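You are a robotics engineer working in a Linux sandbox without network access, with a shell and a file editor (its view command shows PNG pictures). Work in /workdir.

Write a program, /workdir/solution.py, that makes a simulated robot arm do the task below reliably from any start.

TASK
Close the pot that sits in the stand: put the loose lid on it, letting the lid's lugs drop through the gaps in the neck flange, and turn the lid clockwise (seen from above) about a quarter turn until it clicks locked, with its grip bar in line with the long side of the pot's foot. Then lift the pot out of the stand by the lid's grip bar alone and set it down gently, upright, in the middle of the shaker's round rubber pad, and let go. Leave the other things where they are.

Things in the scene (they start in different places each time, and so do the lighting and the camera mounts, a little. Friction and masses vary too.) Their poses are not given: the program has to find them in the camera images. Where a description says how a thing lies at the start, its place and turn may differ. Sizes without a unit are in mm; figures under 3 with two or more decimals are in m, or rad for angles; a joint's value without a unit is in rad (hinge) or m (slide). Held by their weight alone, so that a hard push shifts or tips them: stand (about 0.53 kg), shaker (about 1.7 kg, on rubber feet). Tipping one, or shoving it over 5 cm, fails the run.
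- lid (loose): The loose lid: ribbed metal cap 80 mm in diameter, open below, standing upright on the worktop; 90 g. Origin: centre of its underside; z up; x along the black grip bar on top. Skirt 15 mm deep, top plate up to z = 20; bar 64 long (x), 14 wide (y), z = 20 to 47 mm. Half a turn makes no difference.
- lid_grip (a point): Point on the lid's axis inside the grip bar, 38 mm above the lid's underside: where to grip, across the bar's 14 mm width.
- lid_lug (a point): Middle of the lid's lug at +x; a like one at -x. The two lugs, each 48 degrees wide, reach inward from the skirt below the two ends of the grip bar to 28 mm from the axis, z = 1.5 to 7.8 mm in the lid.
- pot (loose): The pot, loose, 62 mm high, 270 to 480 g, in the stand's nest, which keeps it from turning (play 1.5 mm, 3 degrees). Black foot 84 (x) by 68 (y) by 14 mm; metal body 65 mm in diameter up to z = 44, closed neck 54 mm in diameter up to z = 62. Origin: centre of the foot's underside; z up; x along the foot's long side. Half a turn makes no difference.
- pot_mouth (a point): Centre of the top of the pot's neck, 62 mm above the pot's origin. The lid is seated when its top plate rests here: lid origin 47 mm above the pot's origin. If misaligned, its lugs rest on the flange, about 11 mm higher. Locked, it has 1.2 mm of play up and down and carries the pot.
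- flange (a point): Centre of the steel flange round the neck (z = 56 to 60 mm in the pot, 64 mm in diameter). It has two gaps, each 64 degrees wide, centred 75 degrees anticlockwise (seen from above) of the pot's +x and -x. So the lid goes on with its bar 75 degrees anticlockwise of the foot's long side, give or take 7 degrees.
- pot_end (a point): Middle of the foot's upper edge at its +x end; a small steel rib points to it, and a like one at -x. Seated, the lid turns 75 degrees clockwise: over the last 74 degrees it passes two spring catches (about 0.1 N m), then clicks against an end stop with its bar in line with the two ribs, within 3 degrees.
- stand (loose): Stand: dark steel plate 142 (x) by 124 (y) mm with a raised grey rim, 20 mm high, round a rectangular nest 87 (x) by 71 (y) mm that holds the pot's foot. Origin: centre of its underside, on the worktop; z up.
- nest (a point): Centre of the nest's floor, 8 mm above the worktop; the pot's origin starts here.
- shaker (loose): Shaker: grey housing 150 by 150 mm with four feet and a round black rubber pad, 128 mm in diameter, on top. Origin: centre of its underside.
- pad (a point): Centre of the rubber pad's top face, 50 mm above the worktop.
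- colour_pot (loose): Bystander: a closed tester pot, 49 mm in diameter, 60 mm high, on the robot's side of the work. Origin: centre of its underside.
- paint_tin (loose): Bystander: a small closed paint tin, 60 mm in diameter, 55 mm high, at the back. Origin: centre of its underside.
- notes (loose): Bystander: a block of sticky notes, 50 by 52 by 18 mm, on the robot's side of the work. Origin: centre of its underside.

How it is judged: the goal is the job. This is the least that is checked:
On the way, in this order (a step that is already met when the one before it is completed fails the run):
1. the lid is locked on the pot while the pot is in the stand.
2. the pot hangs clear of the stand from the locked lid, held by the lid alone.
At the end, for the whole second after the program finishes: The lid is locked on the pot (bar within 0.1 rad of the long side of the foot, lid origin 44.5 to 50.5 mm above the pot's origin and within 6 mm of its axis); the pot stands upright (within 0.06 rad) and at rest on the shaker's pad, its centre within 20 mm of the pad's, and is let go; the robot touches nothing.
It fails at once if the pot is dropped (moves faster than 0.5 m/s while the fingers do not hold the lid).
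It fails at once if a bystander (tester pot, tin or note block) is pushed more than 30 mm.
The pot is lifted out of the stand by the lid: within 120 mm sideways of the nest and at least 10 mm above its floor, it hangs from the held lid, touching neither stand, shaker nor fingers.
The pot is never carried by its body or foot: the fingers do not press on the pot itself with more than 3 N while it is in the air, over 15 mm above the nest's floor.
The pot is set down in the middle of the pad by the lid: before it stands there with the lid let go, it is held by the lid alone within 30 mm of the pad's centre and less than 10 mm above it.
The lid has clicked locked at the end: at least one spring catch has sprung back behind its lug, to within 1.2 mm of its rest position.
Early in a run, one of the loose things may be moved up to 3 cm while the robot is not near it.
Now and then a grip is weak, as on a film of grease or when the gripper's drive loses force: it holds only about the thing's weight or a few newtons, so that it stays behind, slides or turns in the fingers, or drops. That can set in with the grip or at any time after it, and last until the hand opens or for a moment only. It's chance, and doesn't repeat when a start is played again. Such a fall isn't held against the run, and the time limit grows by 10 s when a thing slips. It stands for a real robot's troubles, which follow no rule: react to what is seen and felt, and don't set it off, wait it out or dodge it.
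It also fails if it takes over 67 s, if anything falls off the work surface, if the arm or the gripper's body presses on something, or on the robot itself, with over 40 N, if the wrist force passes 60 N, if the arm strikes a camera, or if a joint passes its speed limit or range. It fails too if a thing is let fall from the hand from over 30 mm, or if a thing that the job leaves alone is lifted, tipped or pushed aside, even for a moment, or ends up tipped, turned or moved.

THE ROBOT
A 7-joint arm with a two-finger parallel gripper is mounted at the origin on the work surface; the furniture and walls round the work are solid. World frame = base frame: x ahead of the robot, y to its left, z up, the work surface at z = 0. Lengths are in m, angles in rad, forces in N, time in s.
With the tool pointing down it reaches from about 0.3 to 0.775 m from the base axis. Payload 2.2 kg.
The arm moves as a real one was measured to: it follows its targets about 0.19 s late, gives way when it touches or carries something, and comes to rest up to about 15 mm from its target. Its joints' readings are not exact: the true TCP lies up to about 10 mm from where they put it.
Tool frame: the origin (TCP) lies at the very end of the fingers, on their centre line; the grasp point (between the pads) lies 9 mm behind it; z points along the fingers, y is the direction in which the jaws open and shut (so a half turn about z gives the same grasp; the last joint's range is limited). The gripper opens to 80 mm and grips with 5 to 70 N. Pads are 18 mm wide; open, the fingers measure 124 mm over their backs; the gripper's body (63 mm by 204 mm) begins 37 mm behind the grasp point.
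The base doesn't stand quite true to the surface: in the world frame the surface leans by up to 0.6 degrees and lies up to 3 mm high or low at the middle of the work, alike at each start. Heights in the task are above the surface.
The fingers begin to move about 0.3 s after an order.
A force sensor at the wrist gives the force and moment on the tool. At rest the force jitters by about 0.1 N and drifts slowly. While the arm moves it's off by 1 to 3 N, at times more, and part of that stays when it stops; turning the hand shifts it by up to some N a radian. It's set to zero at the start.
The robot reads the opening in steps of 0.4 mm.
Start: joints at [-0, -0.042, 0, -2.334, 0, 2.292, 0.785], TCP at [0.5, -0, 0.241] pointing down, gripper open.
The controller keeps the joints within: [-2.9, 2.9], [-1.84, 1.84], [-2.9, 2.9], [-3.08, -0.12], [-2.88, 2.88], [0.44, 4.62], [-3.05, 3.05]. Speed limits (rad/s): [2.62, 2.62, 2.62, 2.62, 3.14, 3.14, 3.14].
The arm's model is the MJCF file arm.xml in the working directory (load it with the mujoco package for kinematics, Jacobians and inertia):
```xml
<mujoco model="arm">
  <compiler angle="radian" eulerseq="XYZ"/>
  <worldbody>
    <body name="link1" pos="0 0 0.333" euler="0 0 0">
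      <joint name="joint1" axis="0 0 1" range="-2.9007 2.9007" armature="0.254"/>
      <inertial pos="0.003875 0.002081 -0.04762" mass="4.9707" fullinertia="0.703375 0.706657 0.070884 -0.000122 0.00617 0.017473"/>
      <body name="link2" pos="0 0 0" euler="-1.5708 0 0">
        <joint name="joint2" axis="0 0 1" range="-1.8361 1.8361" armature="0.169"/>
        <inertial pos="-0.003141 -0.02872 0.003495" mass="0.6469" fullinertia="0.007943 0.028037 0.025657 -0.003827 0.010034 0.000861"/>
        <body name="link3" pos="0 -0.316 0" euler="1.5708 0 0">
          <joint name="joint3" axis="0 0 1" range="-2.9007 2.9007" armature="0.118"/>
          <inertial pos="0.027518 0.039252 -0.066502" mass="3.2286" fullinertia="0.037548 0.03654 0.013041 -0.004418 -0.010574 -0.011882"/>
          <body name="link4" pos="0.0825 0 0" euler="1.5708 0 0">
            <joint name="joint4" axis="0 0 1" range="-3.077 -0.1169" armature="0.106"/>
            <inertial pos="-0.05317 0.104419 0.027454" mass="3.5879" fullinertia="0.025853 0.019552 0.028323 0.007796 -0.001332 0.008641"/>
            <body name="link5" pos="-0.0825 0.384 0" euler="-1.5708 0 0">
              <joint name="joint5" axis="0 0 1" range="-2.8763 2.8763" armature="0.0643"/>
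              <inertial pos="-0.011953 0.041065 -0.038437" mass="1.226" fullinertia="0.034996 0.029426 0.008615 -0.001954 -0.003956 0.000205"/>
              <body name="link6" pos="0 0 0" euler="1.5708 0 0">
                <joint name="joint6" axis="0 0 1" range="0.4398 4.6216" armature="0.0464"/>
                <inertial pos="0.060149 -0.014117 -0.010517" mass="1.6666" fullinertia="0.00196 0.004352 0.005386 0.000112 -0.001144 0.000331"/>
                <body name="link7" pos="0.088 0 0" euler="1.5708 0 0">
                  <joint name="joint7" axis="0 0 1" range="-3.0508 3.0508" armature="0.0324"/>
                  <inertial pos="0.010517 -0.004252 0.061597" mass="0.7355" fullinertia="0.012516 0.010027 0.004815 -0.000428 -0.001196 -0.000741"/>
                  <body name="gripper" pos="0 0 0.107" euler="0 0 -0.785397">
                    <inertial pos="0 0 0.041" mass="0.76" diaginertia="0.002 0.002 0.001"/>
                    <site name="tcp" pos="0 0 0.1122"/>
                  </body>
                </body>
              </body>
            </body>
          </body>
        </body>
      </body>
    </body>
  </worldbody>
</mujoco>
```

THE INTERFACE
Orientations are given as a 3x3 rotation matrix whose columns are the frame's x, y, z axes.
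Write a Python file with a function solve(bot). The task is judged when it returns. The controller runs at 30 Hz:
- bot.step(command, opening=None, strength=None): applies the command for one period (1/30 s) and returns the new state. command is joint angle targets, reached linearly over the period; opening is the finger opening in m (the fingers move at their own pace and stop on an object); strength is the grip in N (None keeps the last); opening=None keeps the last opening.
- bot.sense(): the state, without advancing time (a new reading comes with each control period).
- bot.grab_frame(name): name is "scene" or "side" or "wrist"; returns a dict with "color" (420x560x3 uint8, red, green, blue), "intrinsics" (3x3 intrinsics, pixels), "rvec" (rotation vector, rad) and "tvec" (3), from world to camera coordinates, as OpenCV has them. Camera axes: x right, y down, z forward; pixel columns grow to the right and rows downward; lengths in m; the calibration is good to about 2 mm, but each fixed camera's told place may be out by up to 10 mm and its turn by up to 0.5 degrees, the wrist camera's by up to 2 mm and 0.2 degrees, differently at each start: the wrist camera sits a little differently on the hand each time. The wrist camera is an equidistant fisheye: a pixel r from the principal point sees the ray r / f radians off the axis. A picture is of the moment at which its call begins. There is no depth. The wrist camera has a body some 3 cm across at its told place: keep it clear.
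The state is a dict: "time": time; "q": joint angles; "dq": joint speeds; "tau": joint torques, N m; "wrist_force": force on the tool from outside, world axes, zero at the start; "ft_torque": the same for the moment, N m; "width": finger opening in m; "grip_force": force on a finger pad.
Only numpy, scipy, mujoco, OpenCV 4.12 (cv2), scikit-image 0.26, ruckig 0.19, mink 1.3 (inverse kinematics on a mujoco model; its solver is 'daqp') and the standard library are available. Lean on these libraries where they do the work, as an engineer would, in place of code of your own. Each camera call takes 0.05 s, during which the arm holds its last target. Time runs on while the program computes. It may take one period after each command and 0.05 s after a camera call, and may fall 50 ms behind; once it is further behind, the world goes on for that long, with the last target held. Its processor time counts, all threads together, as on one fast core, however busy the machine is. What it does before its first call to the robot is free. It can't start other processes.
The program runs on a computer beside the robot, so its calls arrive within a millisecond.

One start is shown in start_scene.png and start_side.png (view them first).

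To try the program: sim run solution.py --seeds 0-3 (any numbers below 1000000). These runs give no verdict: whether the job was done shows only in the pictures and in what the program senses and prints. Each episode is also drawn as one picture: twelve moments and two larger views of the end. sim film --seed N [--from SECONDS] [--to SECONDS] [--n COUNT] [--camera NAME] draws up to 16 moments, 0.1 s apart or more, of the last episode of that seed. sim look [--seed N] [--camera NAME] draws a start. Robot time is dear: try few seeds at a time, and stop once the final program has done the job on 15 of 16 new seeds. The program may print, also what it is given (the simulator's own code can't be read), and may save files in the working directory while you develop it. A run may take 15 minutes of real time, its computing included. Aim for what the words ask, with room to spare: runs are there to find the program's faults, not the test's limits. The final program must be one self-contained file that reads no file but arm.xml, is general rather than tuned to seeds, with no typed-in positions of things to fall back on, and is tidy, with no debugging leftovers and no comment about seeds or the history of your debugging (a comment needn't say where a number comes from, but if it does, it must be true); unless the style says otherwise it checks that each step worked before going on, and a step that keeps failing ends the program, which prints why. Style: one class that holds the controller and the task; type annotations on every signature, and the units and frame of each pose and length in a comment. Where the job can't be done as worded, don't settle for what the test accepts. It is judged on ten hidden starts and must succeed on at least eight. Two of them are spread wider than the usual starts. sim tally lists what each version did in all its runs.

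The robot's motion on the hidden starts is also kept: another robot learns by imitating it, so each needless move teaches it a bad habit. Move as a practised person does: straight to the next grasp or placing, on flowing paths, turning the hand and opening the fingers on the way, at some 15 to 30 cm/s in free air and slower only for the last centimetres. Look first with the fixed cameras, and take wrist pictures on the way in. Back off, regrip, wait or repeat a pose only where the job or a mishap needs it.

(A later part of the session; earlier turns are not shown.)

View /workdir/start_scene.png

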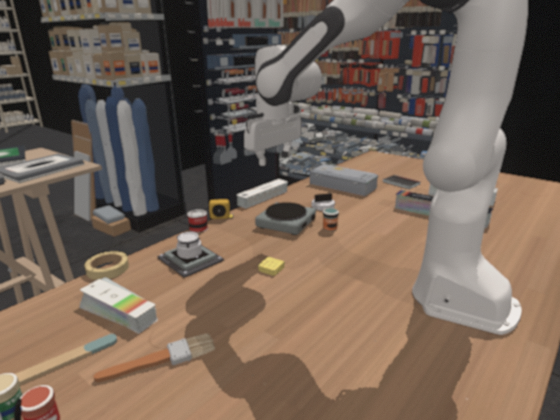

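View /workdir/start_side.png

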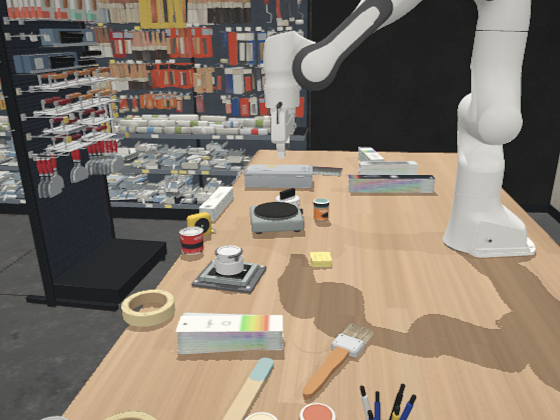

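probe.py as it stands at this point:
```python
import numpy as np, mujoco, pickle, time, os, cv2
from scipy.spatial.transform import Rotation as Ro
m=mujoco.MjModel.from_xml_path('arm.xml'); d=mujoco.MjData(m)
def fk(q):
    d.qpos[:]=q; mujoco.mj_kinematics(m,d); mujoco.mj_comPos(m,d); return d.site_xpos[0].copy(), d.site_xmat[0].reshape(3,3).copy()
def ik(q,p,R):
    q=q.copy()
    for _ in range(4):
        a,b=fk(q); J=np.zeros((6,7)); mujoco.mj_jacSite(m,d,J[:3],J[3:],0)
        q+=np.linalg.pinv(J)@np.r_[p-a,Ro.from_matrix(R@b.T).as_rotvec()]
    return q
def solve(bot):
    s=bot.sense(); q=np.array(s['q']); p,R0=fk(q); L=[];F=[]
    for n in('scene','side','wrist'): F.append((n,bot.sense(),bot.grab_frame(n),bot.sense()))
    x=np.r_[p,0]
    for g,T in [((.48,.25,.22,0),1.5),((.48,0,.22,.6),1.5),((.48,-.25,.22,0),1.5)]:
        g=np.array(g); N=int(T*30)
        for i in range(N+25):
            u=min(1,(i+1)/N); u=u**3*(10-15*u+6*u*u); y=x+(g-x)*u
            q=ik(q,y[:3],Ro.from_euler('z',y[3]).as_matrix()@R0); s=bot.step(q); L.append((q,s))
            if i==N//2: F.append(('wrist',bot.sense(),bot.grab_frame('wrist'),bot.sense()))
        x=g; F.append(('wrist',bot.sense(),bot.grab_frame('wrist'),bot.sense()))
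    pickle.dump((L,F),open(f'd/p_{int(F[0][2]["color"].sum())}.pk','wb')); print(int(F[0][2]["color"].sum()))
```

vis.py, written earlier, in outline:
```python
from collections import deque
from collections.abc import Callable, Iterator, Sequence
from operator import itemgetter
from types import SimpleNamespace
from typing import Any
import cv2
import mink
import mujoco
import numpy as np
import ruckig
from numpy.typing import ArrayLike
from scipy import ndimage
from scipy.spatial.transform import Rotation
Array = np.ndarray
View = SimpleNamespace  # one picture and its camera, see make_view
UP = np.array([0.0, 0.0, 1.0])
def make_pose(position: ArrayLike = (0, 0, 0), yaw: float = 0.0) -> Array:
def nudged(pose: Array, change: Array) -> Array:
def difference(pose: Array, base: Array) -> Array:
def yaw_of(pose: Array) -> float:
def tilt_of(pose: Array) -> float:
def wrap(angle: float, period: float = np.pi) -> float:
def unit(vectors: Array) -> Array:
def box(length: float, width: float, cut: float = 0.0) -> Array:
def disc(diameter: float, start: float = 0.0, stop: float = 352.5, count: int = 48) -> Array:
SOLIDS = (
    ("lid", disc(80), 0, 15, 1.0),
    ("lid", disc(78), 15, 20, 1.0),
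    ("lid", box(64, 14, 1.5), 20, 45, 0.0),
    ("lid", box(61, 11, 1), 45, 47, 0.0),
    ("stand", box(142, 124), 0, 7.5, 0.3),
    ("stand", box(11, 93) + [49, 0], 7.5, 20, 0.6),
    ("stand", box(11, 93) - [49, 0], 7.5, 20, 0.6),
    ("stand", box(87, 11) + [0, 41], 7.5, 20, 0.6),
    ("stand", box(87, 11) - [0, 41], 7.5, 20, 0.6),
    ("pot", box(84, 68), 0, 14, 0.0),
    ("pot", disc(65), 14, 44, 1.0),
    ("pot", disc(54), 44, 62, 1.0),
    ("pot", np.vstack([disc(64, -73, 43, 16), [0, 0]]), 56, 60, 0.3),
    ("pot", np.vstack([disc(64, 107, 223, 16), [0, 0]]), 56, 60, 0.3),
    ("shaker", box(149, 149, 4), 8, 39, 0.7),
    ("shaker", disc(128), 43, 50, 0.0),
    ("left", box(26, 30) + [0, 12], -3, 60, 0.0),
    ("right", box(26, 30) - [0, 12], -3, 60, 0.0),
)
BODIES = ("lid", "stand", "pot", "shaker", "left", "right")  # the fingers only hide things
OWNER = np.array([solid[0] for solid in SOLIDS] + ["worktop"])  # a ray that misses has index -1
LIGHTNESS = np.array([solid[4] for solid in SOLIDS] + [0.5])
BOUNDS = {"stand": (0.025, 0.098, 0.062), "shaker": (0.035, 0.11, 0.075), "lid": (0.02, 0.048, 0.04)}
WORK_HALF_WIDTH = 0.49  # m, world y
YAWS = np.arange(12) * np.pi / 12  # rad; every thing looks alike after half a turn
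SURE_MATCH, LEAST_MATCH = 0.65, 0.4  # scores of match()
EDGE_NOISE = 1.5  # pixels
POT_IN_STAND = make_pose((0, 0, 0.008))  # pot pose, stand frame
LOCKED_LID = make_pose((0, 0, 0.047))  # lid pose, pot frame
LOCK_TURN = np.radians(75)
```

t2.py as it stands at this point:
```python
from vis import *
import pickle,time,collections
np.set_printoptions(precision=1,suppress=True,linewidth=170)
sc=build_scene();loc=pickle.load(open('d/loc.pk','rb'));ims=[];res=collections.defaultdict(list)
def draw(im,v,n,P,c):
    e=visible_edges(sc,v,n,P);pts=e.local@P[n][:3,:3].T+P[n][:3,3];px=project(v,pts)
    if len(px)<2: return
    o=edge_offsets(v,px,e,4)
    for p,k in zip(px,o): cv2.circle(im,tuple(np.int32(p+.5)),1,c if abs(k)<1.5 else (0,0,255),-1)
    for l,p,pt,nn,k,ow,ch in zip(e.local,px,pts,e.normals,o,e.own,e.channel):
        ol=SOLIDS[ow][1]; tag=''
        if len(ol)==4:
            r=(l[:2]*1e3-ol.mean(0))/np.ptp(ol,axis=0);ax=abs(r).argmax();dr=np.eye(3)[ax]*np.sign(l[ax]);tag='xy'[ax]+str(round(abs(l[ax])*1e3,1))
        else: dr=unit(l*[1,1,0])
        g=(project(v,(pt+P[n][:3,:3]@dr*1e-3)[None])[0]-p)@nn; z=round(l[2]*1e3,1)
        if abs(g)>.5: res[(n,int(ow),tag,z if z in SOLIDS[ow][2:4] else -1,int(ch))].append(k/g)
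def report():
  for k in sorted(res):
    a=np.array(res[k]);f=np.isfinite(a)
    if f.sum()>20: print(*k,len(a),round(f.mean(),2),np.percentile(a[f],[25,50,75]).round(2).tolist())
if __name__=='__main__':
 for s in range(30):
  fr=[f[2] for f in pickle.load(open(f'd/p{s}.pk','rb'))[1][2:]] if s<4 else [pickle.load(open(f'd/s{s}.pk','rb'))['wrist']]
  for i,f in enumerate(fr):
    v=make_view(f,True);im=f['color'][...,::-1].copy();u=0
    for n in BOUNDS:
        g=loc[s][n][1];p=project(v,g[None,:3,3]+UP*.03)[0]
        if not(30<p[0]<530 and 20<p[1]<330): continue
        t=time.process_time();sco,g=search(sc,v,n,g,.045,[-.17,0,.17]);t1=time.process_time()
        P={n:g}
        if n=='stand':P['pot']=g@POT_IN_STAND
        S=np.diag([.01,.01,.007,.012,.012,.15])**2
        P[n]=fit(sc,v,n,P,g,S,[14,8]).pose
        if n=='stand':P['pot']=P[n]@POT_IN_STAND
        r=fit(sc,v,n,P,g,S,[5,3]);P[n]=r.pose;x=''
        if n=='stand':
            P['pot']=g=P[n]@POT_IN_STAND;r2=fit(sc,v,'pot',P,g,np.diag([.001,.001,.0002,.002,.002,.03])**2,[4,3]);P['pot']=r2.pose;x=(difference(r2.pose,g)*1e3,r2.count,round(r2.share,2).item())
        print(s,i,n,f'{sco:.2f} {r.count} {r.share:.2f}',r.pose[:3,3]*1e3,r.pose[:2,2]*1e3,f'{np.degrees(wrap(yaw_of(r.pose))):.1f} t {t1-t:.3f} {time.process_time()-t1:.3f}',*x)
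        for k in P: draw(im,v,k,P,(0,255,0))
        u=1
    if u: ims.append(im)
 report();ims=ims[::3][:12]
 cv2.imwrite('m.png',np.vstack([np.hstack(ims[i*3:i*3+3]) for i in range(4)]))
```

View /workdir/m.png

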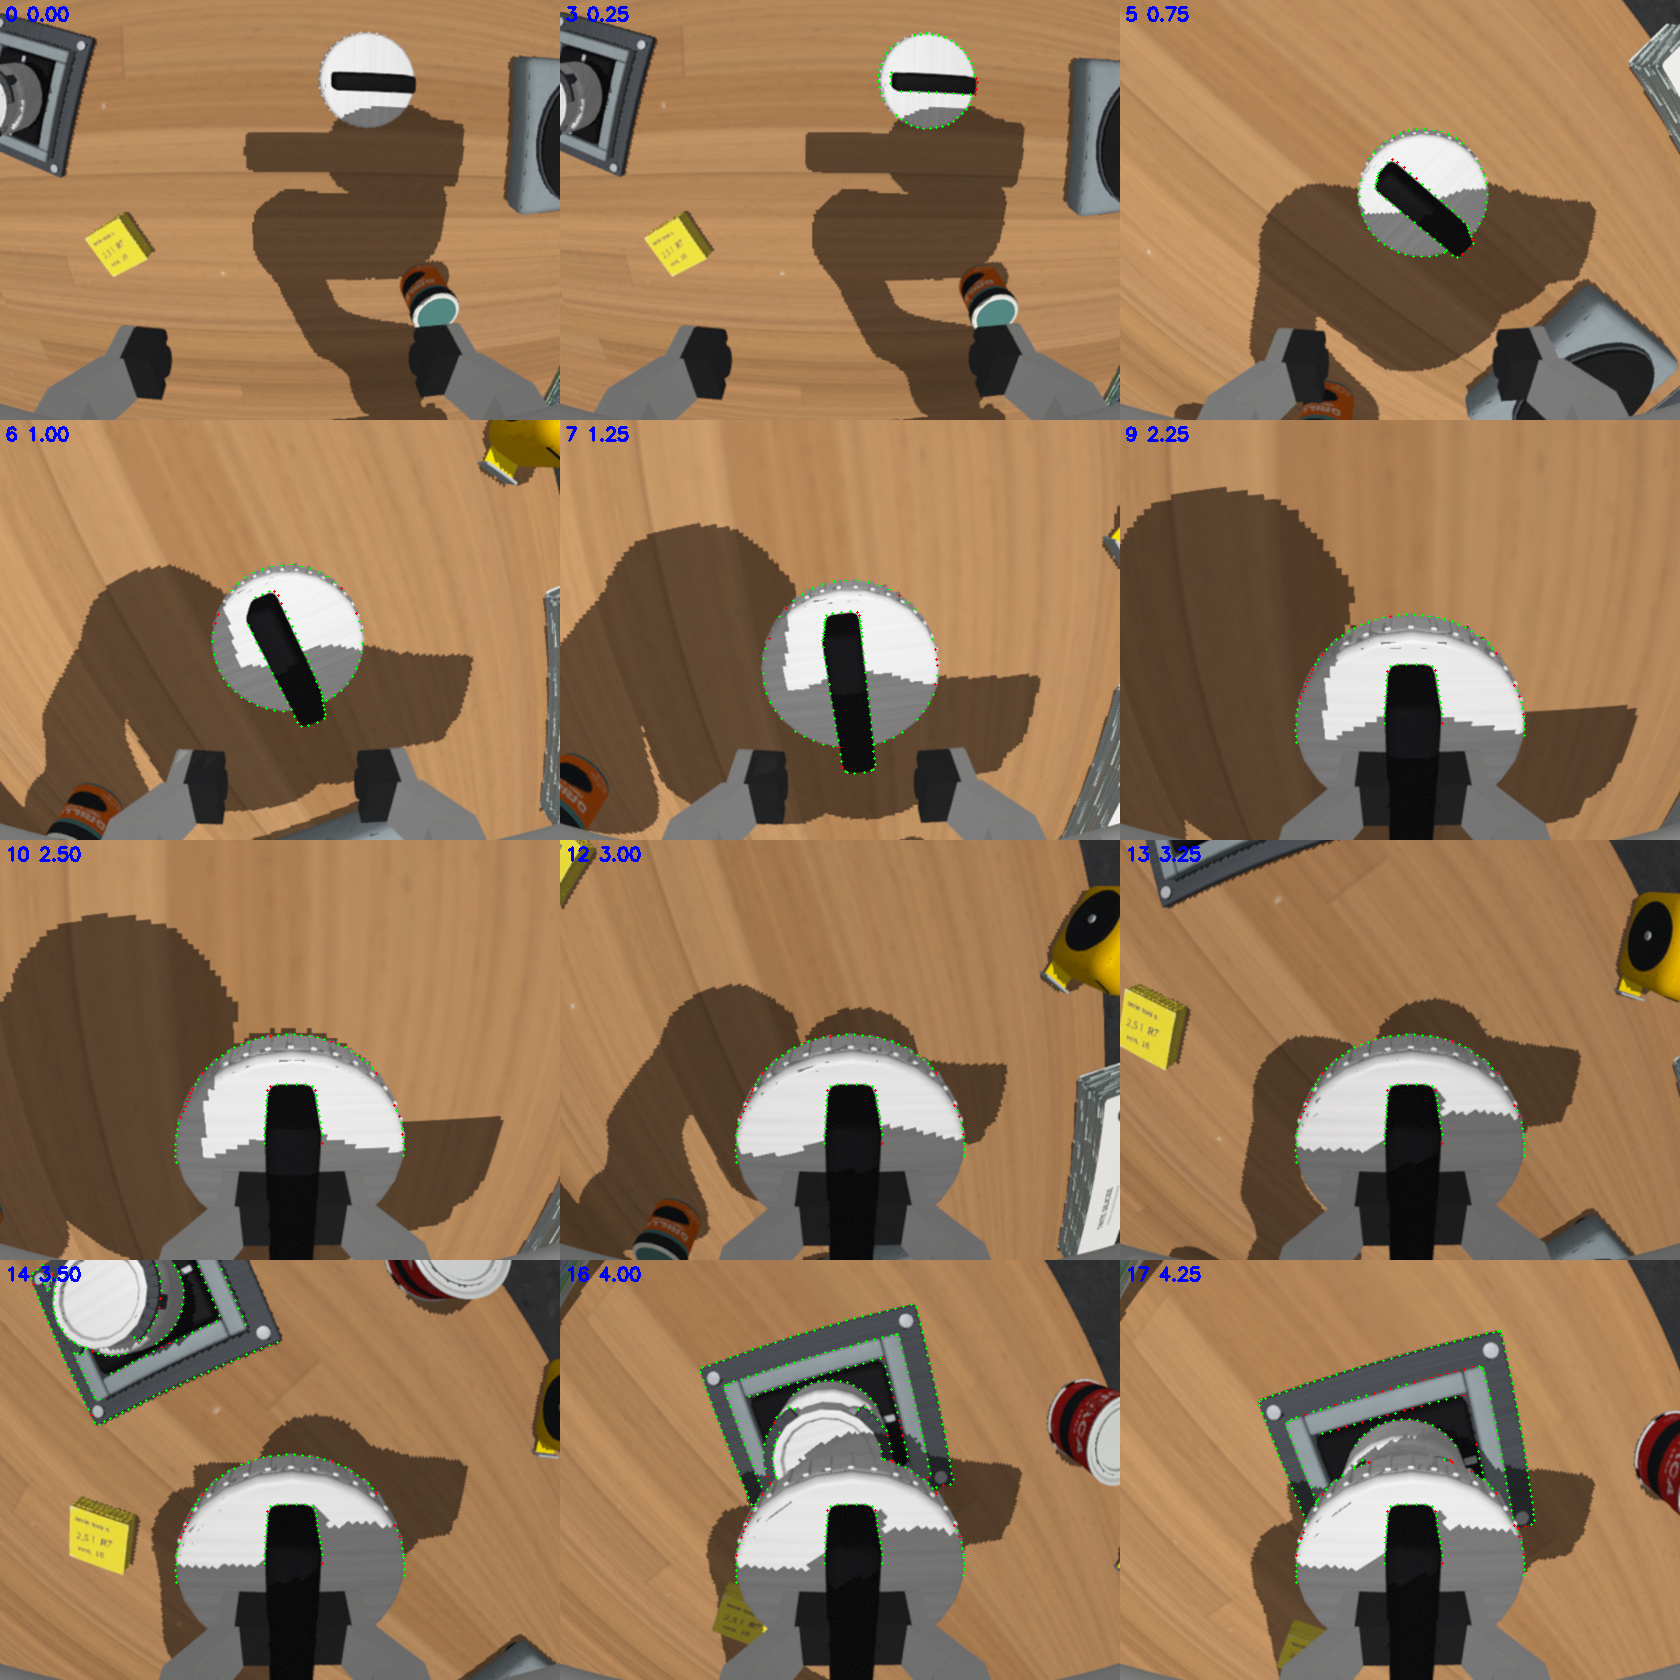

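```bash
cd /workdir; python - <<'E'
import pickle,numpy as np
from probe import fk
L=pickle.load(open('d/r0.pk','rb'))
for s in L['steps']:
    if 3.1<s['time']<3.8 or s['time']<.5: print(round(s['time'],3),(s['hand'][1,3]*1e3).round(1),(s['here'][1]*1e3).round(1),(fk(s['cmd'])[0][1]*1e3).round(1),s['dq'][0].round(3))
for n,st,f in L['frames'][12:15]: print(st['time'],fk(st['q'])[0])
for s in L['steps']:
    if 6.9<s['time']<9.4: print(round(np.degrees(np.arctan2(s['hand'][1,0],s['hand'][0,0])),1),s['ft_torque'][2].round(3),end=' | ')
E
cat > cal.py <<'E'
import sys,glob
from t2 import *
import vis
for fn in sorted(glob.glob('d/r[0-9]*.pk')):
  L=pickle.load(open(fn,'rb'))
  for f in L['fits']:
    if f['share']<.55 or f['reaches'][-1]>4: continue
    fr=L['frames'][f['f']][2];v=make_view(fr,True);n=f['name']
    if np.linalg.norm(v.eye-f['pose'][:3,3])>.29: continue
    P=f['poses']|{n:f['pose']}
    if n!='pot':P[n]=fit(sc,v,n,P,f['pose'],np.diag([.01]*3+[.01]*2+[.1])**2,(4,3)).pose
    draw(fr['color'].copy(),v,n,P,(0,0,0))
report()
E
sed -i 's/if len(ol)==4:/if len(ol)<=8:/' t2.py; python cal.py
```

```text
0.183 0.0 -2.0 -25.1 -0.0
0.217 0.0 -4.5 -29.5 -0.0
0.25 0.0 -10.4 -32.3 -0.048
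0.333 -0.4 -17.3 -46.5 -0.237
0.367 -6.9 -22.1 -48.6 -0.262
0.4 -11.2 -27.5 -49.4 -0.291
0.433 -16.2 -33.1 -50.5 -0.326
0.467 -21.7 -38.4 -49.9 -0.331
3.117 1.9 30.2 58.7 0.499
3.15 11.5 39.6 69.2 0.485
3.183 20.8 48.9 80.3 0.483
3.217 29.9 58.2 90.0 0.478
3.25 39.0 74.6 106.8 0.479
3.333 48.1 90.9 123.2 0.504
3.367 71.6 100.2 130.7 0.49
3.4 81.3 109.6 140.9 0.472
3.433 90.7 118.9 151.7 0.47
3.467 99.9 128.2 161.2 0.463
3.5 109.0 144.6 178.3 0.461
3.583 118.2 160.9 192.1 0.479
3.617 141.6 170.2 199.5 0.462
3.65 151.3 179.4 203.8 0.448
3.683 160.7 188.2 211.2 0.444
3.717 169.8 196.3 218.0 0.431
3.75 178.8 209.2 232.1 0.404
3.0 [ 0.56610423 -0.02138418  0.14160632]
3.25 [0.56533906 0.0480978  0.15393201]
3.5 [0.56736251 0.11816974 0.15405924]
52.1 0.033 | 52.4 0.025 | 52.5 0.099 | 52.4 0.109 | 51.8 0.1 | 50.7 0.162 | 49.2 0.174 | 47.2 0.143 | 45.1 0.115 | 42.8 0.117 | 40.5 0.114 | 38.2 0.11 | 36.0 0.11 | 33.7 0.112 | 31.4 0.109 | 29.1 0.107 | 26.8 0.109 | 24.5 0.106 | 22.3 0.107 | 20.0 0.101 | 17.7 0.097 | 15.4 0.101 | 13.1 0.096 | 10.8 0.108 | 8.5 0.096 | 6.2 0.087 | 3.9 0.092 | 1.6 0.094 | -0.6 0.083 | -2.9 0.084 | -5.2 0.065 | -7.5 0.052 | -9.6 0.043 | -11.5 0.04 | -13.1 0.034 | -14.4 0.032 | -15.6 0.031 | -16.5 0.023 | -17.3 0.027 | -17.9 0.042 | -18.5 0.027 | -18.9 0.026 | -19.3 0.038 | -19.7 0.033 | -20.0 0.028 | -20.2 0.036 | -20.5 0.024 | -20.8 0.037 | -21.1 0.028 | -21.4 0.021 | -21.7 0.027 | -22.0 0.028 | -22.2 0.029 | -22.5 0.026 | -22.8 0.02 | -23.1 0.018 | -23.4 0.016 | -23.7 0.022 | -24.0 0.017 | -24.3 0.016 | -24.5 0.018 | -24.8 0.056 | -25.1 0.107 | -25.4 0.152 | -25.6 0.139 | -25.8 0.143 | -26.1 0.145 | -26.4 0.129 | -26.7 0.129 | -27.0 0.145 | -27.3 0.138 | -27.5 0.137 | -27.8 0.131 | -28.1 0.136 | lid 0  -1 1 52 1.0 [0.72, 0.84, 0.91]
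lid 0  0.0 0 32 0.94 [-0.14, 0.07, 0.25]
lid 0  0.0 1 284 1.0 [-0.15, -0.01, 0.35]
lid 0  15.0 1 129 1.0 [0.17, 0.45, 0.64]
lid 1  20.0 1 157 1.0 [-0.22, -0.07, 0.16]
lid 2 x31.2 20.0 0 24 1.0 [-0.7, -0.57, -0.46]
lid 2 x32.0 20.0 0 47 1.0 [-0.11, -0.06, 0.01]
lid 2 y7.0 -1 0 191 1.0 [-0.23, -0.19, -0.15]
lid 2 y7.0 20.0 0 26 1.0 [-0.77, -0.61, -0.45]
lid 2 y7.0 45.0 0 91 1.0 [-0.22, -0.09, -0.04]
pot 10  14.0 0 53 1.0 [-0.36, -0.12, 0.08]
pot 11  62.0 0 54 1.0 [-0.24, -0.05, 0.08]
pot 12  60.0 0 27 0.89 [-0.15, 0.02, 0.26]
stand 4 x71.0 7.5 1 158 1.0 [-0.21, -0.12, -0.06]
stand 4 y62.0 0.0 1 31 1.0 [-0.03, 0.01, 0.05]
stand 4 y62.0 7.5 1 110 1.0 [-0.18, -0.05, 0.01]
stand 5 x54.5 20.0 0 49 1.0 [0.21, 0.31, 0.43]
stand 6 x43.5 7.5 0 21 1.0 [-0.39, 0.1, 1.14]
stand 6 x54.5 20.0 0 56 1.0 [0.08, 0.15, 0.26]
stand 8 y35.5 20.0 0 34 1.0 [0.32, 0.68, 0.74]
stand 8 y46.5 7.5 0 36 1.0 [-0.91, -0.79, -0.16]
```

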